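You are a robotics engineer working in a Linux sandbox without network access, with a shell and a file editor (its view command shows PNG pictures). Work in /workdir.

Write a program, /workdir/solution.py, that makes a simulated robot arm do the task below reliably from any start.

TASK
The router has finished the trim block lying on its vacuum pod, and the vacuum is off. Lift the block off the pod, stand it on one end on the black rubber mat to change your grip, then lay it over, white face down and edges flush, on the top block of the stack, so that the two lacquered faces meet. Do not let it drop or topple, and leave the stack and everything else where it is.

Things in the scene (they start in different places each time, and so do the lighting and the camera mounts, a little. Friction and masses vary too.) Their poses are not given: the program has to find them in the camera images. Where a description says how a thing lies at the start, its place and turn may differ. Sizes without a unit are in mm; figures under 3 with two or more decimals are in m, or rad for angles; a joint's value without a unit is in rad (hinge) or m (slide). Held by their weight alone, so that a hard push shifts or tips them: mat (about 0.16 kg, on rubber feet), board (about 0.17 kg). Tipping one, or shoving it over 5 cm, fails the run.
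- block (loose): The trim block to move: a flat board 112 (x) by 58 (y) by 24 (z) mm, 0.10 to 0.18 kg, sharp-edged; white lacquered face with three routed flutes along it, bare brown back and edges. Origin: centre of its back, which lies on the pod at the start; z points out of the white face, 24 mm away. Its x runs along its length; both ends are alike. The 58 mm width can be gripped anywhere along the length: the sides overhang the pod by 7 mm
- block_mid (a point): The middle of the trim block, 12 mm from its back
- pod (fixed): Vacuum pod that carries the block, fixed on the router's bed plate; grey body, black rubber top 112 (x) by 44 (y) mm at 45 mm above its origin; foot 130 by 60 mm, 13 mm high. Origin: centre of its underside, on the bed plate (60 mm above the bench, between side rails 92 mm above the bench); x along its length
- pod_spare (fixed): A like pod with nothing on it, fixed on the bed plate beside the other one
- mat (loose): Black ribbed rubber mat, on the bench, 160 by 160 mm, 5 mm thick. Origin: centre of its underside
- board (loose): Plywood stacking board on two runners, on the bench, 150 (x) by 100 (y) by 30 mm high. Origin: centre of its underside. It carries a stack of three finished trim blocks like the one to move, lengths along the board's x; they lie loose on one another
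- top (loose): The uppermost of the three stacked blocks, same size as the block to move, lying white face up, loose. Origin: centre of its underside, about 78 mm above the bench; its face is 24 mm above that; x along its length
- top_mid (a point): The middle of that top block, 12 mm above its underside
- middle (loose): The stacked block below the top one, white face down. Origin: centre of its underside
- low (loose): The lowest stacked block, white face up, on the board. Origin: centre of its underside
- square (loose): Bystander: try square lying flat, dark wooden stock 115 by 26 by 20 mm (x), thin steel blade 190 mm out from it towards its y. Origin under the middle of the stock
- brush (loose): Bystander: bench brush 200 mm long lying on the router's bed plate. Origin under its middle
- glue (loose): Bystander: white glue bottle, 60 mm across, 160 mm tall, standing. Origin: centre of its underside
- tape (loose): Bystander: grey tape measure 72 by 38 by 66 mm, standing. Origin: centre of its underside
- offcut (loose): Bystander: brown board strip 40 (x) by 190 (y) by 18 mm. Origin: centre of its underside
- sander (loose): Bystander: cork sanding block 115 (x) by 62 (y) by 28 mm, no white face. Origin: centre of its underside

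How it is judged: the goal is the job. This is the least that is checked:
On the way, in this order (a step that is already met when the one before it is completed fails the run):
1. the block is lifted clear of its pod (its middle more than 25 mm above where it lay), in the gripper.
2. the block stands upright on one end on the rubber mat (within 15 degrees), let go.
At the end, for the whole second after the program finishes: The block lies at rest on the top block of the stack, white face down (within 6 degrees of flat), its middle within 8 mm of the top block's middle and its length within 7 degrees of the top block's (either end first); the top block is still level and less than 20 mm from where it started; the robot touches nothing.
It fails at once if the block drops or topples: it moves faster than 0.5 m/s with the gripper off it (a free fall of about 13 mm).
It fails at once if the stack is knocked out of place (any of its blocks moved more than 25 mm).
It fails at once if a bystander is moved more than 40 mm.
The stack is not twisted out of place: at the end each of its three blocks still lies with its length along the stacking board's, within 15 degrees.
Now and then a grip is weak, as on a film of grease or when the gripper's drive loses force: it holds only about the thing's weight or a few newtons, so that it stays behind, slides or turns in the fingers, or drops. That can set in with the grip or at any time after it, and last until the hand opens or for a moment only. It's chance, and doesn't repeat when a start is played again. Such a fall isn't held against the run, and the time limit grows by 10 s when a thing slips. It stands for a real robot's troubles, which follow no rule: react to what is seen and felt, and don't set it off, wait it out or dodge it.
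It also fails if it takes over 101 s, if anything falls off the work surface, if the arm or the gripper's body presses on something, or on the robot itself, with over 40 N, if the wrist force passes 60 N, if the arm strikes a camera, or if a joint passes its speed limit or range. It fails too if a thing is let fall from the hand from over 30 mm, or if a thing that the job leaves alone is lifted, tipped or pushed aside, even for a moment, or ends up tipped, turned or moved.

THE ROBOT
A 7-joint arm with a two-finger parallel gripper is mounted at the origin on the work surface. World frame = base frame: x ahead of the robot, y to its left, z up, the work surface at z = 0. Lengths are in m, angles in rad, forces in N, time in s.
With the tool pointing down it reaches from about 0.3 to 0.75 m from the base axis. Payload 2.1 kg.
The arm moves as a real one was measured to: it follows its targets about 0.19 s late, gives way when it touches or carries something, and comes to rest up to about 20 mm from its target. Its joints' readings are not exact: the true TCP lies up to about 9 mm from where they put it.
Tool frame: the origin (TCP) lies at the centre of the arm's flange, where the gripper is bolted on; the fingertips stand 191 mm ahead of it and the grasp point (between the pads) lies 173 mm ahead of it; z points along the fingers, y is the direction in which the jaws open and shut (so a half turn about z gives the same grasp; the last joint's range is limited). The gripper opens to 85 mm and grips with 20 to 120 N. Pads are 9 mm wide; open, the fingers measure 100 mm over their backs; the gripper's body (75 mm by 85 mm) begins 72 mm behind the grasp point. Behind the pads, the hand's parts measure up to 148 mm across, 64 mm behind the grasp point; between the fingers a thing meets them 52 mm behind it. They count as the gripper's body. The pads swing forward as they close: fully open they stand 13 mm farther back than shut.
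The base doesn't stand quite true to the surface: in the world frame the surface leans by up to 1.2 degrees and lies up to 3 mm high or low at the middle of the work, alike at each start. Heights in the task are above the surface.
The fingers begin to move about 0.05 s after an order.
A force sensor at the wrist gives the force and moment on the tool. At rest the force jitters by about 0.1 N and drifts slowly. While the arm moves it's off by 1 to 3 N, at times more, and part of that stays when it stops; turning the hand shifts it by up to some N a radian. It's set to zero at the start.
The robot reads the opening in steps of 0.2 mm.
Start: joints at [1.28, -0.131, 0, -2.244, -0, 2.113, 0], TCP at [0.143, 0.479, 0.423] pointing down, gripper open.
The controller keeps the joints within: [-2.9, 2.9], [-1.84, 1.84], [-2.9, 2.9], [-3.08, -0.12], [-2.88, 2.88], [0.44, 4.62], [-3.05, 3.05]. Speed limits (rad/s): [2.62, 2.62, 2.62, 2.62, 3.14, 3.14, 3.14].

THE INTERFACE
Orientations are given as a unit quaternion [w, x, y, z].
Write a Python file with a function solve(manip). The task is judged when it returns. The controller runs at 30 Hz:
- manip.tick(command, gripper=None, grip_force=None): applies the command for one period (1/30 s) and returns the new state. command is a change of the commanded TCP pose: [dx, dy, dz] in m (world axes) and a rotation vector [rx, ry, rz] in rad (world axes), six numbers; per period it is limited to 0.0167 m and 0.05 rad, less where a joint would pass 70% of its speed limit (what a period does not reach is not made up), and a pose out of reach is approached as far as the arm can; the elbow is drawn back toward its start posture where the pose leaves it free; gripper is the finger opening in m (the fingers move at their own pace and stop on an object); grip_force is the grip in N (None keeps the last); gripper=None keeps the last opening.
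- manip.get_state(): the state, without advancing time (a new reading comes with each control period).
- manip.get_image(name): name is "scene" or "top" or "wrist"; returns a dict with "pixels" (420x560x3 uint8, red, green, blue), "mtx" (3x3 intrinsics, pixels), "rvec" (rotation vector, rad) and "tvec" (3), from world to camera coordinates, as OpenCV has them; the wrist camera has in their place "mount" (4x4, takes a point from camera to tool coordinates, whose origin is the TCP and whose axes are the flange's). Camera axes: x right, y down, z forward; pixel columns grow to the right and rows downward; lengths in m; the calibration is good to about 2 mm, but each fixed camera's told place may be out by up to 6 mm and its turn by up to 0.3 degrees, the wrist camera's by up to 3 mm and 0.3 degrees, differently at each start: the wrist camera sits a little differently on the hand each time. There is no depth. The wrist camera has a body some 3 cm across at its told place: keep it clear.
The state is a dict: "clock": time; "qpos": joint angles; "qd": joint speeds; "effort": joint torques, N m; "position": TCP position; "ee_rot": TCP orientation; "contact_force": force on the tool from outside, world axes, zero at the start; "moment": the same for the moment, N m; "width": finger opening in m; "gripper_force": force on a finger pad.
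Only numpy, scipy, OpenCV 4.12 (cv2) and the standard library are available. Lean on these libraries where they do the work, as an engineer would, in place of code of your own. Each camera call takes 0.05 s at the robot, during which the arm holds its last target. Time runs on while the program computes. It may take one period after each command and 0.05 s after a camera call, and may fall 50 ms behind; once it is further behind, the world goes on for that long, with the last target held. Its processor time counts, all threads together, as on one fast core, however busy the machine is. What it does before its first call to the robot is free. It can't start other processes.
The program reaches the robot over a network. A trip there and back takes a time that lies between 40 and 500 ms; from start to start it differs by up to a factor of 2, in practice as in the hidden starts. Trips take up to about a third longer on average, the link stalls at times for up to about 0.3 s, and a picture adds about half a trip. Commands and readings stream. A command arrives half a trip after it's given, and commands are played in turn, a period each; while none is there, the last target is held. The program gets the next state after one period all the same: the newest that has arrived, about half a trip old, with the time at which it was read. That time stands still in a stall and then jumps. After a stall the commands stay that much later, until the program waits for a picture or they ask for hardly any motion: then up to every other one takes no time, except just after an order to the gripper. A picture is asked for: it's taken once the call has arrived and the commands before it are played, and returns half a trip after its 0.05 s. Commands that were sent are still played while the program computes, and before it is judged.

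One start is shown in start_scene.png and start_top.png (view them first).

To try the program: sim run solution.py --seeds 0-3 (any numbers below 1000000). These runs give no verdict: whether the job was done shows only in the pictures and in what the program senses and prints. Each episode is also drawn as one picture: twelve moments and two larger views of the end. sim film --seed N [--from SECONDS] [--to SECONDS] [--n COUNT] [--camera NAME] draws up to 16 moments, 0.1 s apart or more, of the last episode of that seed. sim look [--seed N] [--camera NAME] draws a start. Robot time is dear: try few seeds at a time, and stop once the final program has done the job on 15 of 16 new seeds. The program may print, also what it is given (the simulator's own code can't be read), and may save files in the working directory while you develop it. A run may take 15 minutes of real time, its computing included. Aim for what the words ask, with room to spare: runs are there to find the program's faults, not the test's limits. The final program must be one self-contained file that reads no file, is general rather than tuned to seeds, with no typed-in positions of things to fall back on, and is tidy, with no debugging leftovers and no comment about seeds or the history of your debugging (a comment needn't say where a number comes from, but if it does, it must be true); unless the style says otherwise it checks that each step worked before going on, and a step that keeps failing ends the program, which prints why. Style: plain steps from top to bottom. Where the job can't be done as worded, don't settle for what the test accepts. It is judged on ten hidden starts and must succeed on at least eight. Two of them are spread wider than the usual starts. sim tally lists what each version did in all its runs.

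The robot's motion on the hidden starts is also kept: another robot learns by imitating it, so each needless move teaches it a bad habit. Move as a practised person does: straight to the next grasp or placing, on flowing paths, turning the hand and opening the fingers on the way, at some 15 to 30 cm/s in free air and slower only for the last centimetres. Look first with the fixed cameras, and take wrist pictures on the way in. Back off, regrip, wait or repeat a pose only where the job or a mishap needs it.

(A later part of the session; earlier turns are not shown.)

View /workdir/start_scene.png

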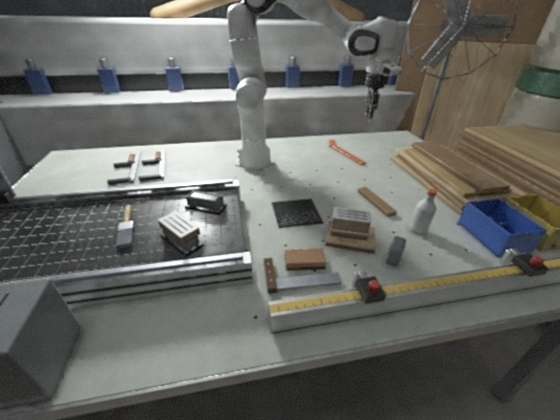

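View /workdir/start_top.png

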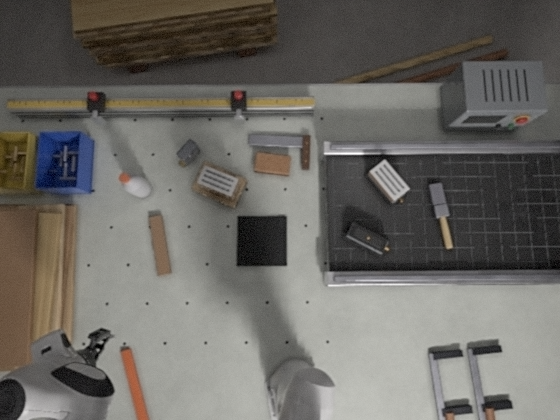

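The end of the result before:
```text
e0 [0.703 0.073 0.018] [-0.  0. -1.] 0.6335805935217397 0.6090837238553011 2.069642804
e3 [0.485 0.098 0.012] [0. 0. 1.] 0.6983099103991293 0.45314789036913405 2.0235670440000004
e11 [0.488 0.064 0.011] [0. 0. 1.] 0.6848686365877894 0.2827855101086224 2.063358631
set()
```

```bash
cd /workdir && sim run solution.py --seeds 100-103
```

```text
seed 100: ran (32.57 s, 2.15 s of it while the program computed)
  peaks (forces smoothed over 0.04 s; joint_speed as a share of its limit): {'wrist_N': 6.09, 'joint_speed': 0.43}
  printed:
    The block lies on the stack, 0.8 mm and 1.3 degrees from flush.
seed 101: ran (31.52 s, 2.24 s of it while the program computed)
  peaks (forces smoothed over 0.04 s; joint_speed as a share of its limit): {'wrist_N': 5.13, 'joint_speed': 0.44}
  printed:
    The block lies on the stack, 3.2 mm and 1.8 degrees from flush.
seed 102: ran (32.42 s, 2.3 s of it while the program computed)
  peaks (forces smoothed over 0.04 s; joint_speed as a share of its limit): {'wrist_N': 4.93, 'joint_speed': 0.49}
  printed:
    The block lies on the stack, 1.2 mm and 1.6 degrees from flush.
seed 103: ran (32.17 s, 2.02 s of it while the program computed)
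  peaks (forces smoothed over 0.04 s; joint_speed as a share of its limit): {'wrist_N': 7.52, 'joint_speed': 0.5}
  printed:
    The block lies on the stack, 1.4 mm and 1.0 degrees from flush.
seed 100 drawn, picture: /workdir/pics/film_48_100.png
seed 101 drawn, picture: /workdir/pics/film_48_101.png
seed 102 drawn, picture: /workdir/pics/film_48_102.png
seed 103 drawn, picture: /workdir/pics/film_48_103.png
4 run
```

```bash
cd /workdir && cat > ends.py <<'E'
import cv2,sys,glob,numpy as np,os
ims=[]
for s in sys.argv[1:]:
    f=max(glob.glob(f'pics/film_*_{s}.png'),key=os.path.getmtime);im=cv2.imread(f)[675:]
    im=im.copy();cv2.putText(im,s,(500,40),0,1,(0,255,255),2);ims.append(im[:,:1200])
ims+=[np.zeros_like(ims[0])]*(len(ims)%2)
cv2.imwrite('a.png',cv2.resize(np.vstack([np.hstack(ims[i:i+2]) for i in range(0,len(ims),2)]),None,fx=.83,fy=.83,interpolation=cv2.INTER_AREA))
E
python3 ends.py 100 101 102 103
```

View /workdir/a.png

View /workdir/pics/film_48_101.png

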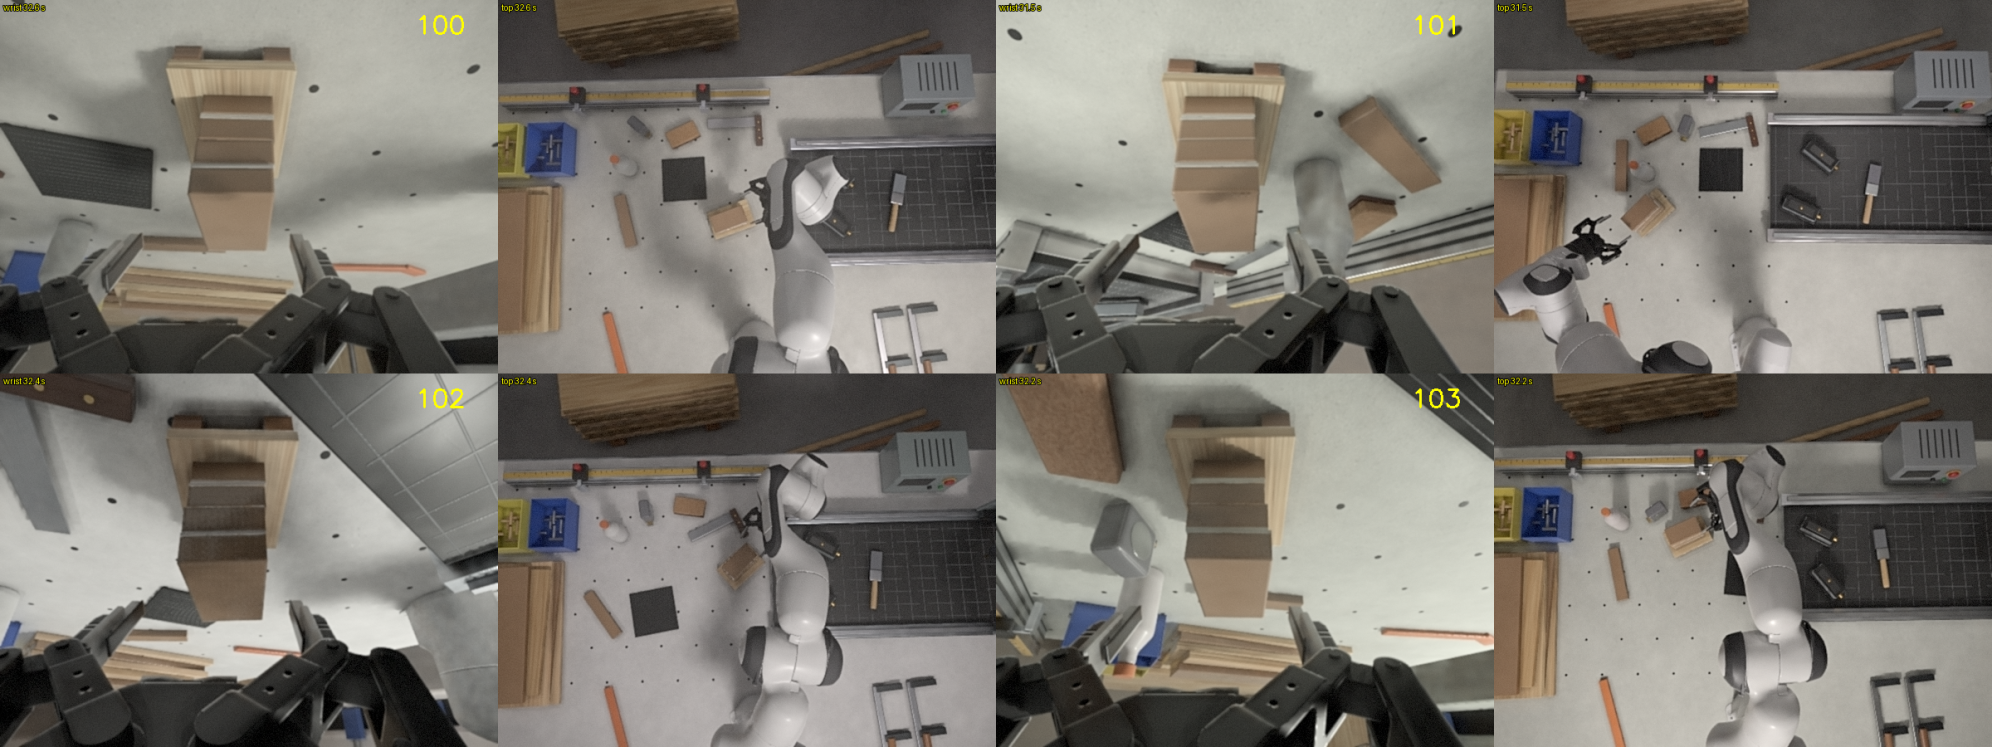

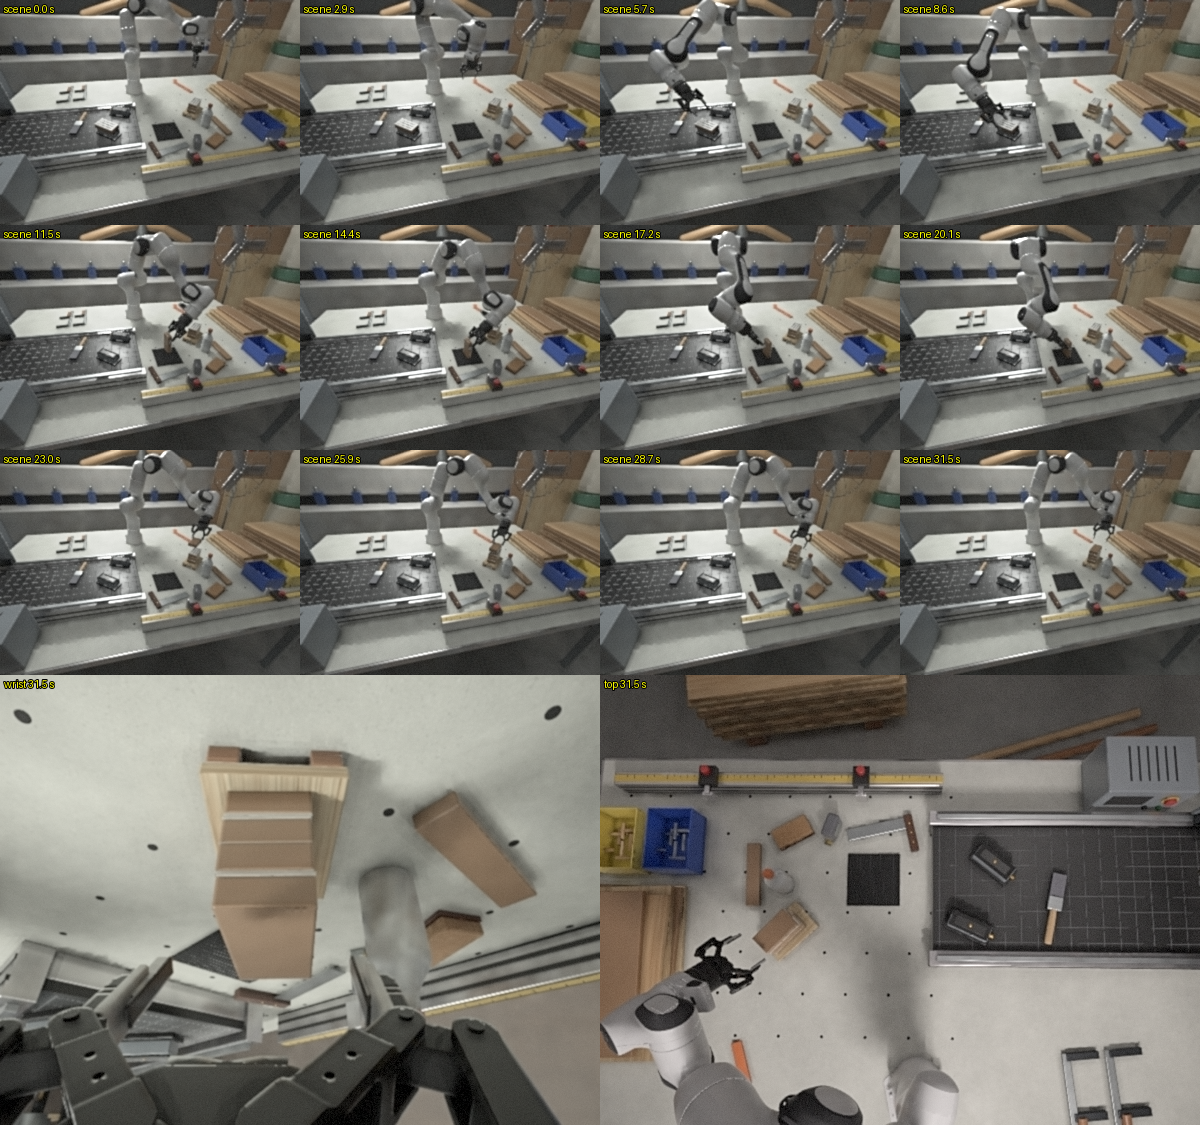

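```bash
cd /workdir && sim run solution.py --seeds 104-109 && python3 ends.py 104 105 106 107 108 109
```

View /workdir/a.png

```text
seed 104: ran (32.06 s, 1.88 s of it while the program computed)
  peaks (forces smoothed over 0.04 s; joint_speed as a share of its limit): {'wrist_N': 8.5, 'joint_speed': 0.49}
  printed:
    The block lies on the stack, 0.6 mm and 0.9 degrees from flush.
seed 105: ran (32.31 s, 2.02 s of it while the program computed)
  peaks (forces smoothed over 0.04 s; joint_speed as a share of its limit): {'wrist_N': 5.98, 'joint_speed': 0.49}
  printed:
    The block lies on the stack, 0.6 mm and 0.5 degrees from flush.
seed 106: ran (33.66 s, 2.15 s of it while the program computed)
  peaks (forces smoothed over 0.04 s; joint_speed as a share of its limit): {'wrist_N': 5.77, 'joint_speed': 0.34}
  printed:
    The block lies on the stack, 0.9 mm and 0.8 degrees from flush.
seed 107: ran (30.1 s, 2.25 s of it while the program computed)
  peaks (forces smoothed over 0.04 s; joint_speed as a share of its limit): {'wrist_N': 4.86, 'joint_speed': 0.45}
  printed:
    The block lies on the stack, 1.9 mm and 1.0 degrees from flush.
seed 108: ran (32.16 s, 1.93 s of it while the program computed)
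  peaks (forces smoothed over 0.04 s; joint_speed as a share of its limit): {'wrist_N': 6.63, 'joint_speed': 0.49}
  printed:
    The block lies on the stack, 1.2 mm and 2.0 degrees from flush.
seed 109: ran (31.36 s, 1.88 s of it while the program computed)
  peaks (forces smoothed over 0.04 s; joint_speed as a share of its limit): {'wrist_N': 6.43, 'joint_speed': 0.49}
  printed:
    The block lies on the stack, 1.4 mm and 1.2 degrees from flush.
seed 104 drawn, picture: /workdir/pics/film_54_104.png
seed 105 drawn, picture: /workdir/pics/film_54_105.png
seed 106 drawn, picture: /workdir/pics/film_54_106.png
seed 107 drawn, picture: /workdir/pics/film_54_107.png
seed 108 drawn, picture: /workdir/pics/film_54_108.png
seed 109 drawn, picture: /workdir/pics/film_54_109.png
6 run
```

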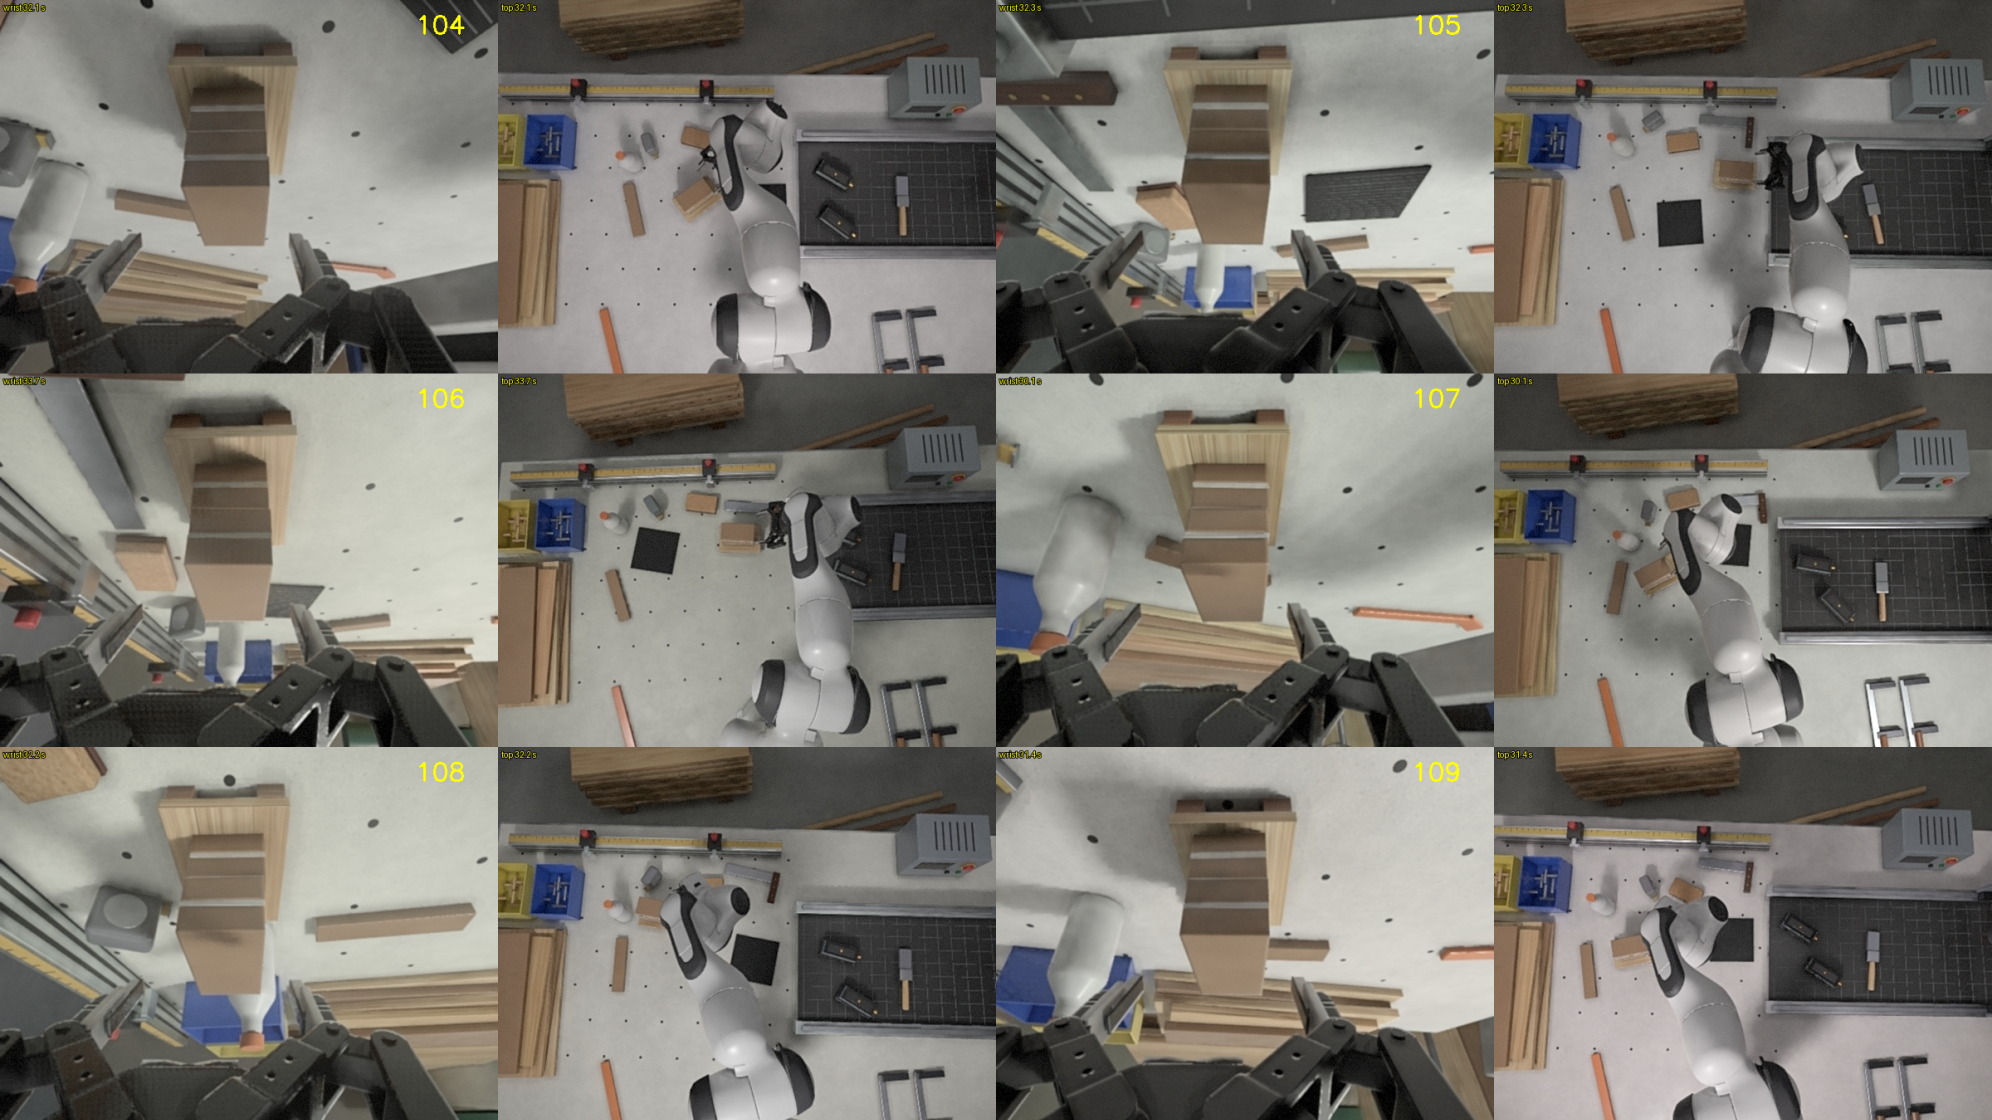

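```bash
cd /workdir && sim run solution.py --seeds 110-115 && python3 ends.py 110 111 112 113 114 115; sim tally | tail -3
```

View /workdir/a.png

```text
seed 110: ran (30.94 s, 1.74 s of it while the program computed)
  peaks (forces smoothed over 0.04 s; joint_speed as a share of its limit): {'wrist_N': 7.28, 'joint_speed': 0.49}
  printed:
    The block lies on the stack, 0.8 mm and 1.6 degrees from flush.
seed 111: ran (28.44 s, 1.82 s of it while the program computed)
  peaks (forces smoothed over 0.04 s; joint_speed as a share of its limit): {'wrist_N': 6.21, 'joint_speed': 0.49}
  printed:
    The block lies on the stack, 2.0 mm and 0.7 degrees from flush.
seed 112: ran (30.45 s, 1.96 s of it while the program computed)
  peaks (forces smoothed over 0.04 s; joint_speed as a share of its limit): {'wrist_N': 5.31, 'joint_speed': 0.49}
  printed:
    The block lies on the stack, 3.3 mm and 2.3 degrees from flush.
seed 113: ran (32.06 s, 1.91 s of it while the program computed)
  peaks (forces smoothed over 0.04 s; joint_speed as a share of its limit): {'wrist_N': 4.69, 'joint_speed': 0.49}
  printed:
    The block lies on the stack, 1.5 mm and 1.2 degrees from flush.
seed 114: ran (29.99 s, 1.72 s of it while the program computed)
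  peaks (forces smoothed over 0.04 s; joint_speed as a share of its limit): {'wrist_N': 5.2, 'joint_speed': 0.47}
  printed:
    The block lies on the stack, 2.8 mm and 1.4 degrees from flush.
seed 115: ran (32.48 s, 1.85 s of it while the program computed)
  peaks (forces smoothed over 0.04 s; joint_speed as a share of its limit): {'wrist_N': 4.81, 'joint_speed': 0.41}
  printed:
    The block lies on the stack, 1.0 mm and 0.9 degrees from flush.
seed 110 drawn, picture: /workdir/pics/film_60_110.png
seed 111 drawn, picture: /workdir/pics/film_60_111.png
seed 112 drawn, picture: /workdir/pics/film_60_112.png
seed 113 drawn, picture: /workdir/pics/film_60_113.png
seed 114 drawn, picture: /workdir/pics/film_60_114.png
seed 115 drawn, picture: /workdir/pics/film_60_115.png
6 run
version 10, dev2.py: 4 runs, on seeds 0,3,10-11; peak wrist force 13 N, highest fall 54 mm, largest shift of a thing to be left alone 10 mm
version 11, dev2.py: 2 runs, on seeds 6,9; peak wrist force 8 N, highest fall 0 mm, largest shift of a thing to be left alone 0 mm
version 12, solution.py as it stands: 16 runs, on seeds 100-115; peak wrist force 8 N, highest fall 0 mm, largest shift of a thing to be left alone 0 mm
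```

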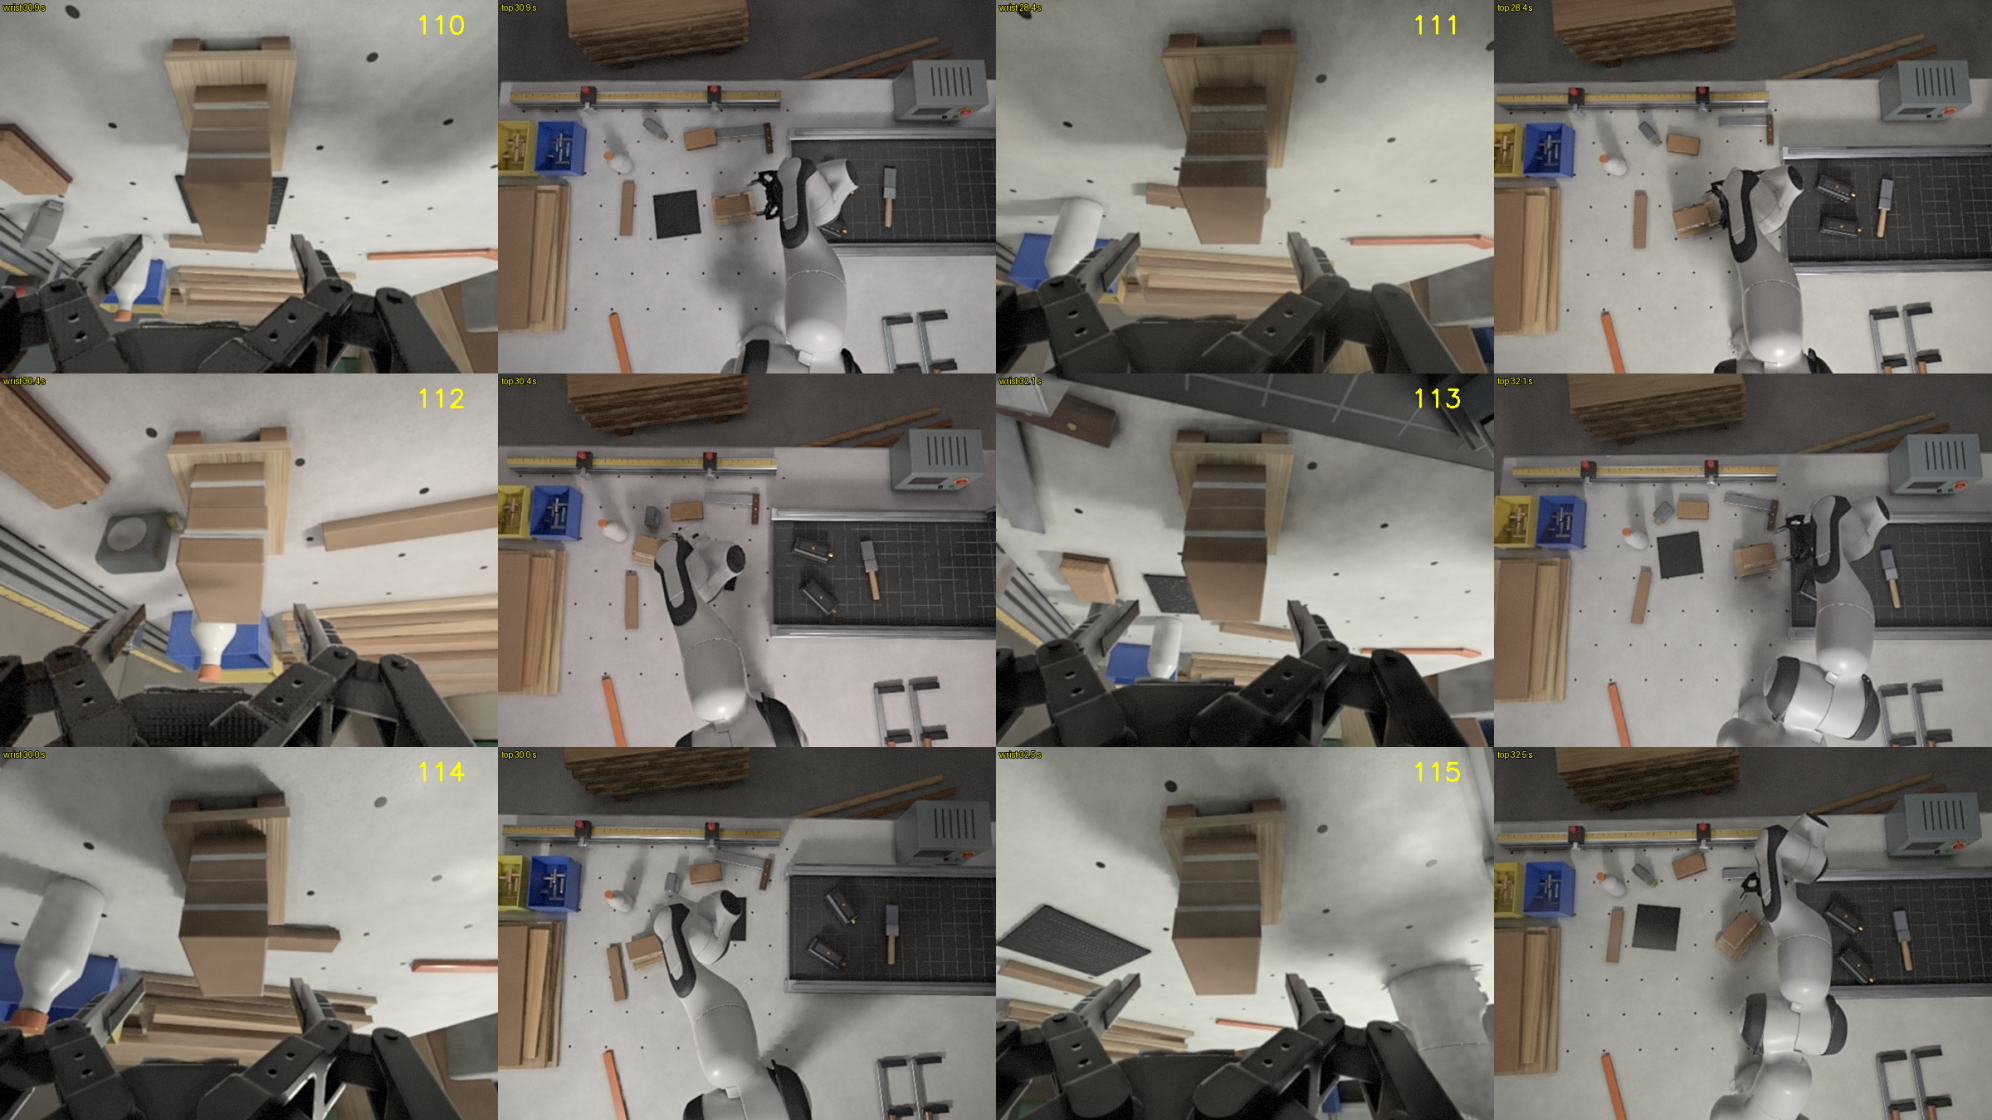

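```bash
cd /workdir && grep -n -i "dbg\|seed\|debug\|open(\|pickle\|TODO" solution.py; grep -n "^import\|^from" solution.py; sim film --seed 112 --from 11 --to 19 --n 12 --camera wrist
```

```text
12:import copy
13:import itertools
15:import cv2
16:import numpy as np
17:from scipy.interpolate import BSpline
18:from scipy.ndimage import gaussian_filter1d
19:from scipy.optimize import differential_evolution, least_squares
20:from scipy.spatial.transform import Rotation
picture: /workdir/pics/part_1_112.png
```

View /workdir/pics/part_1_112.png

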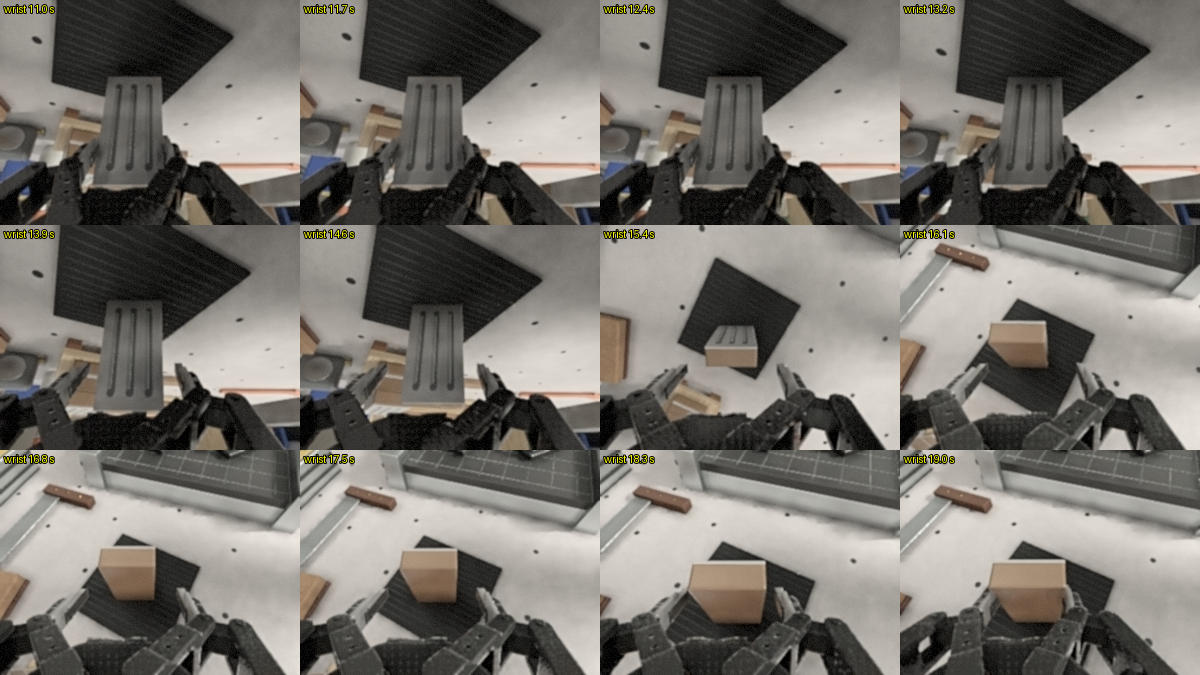

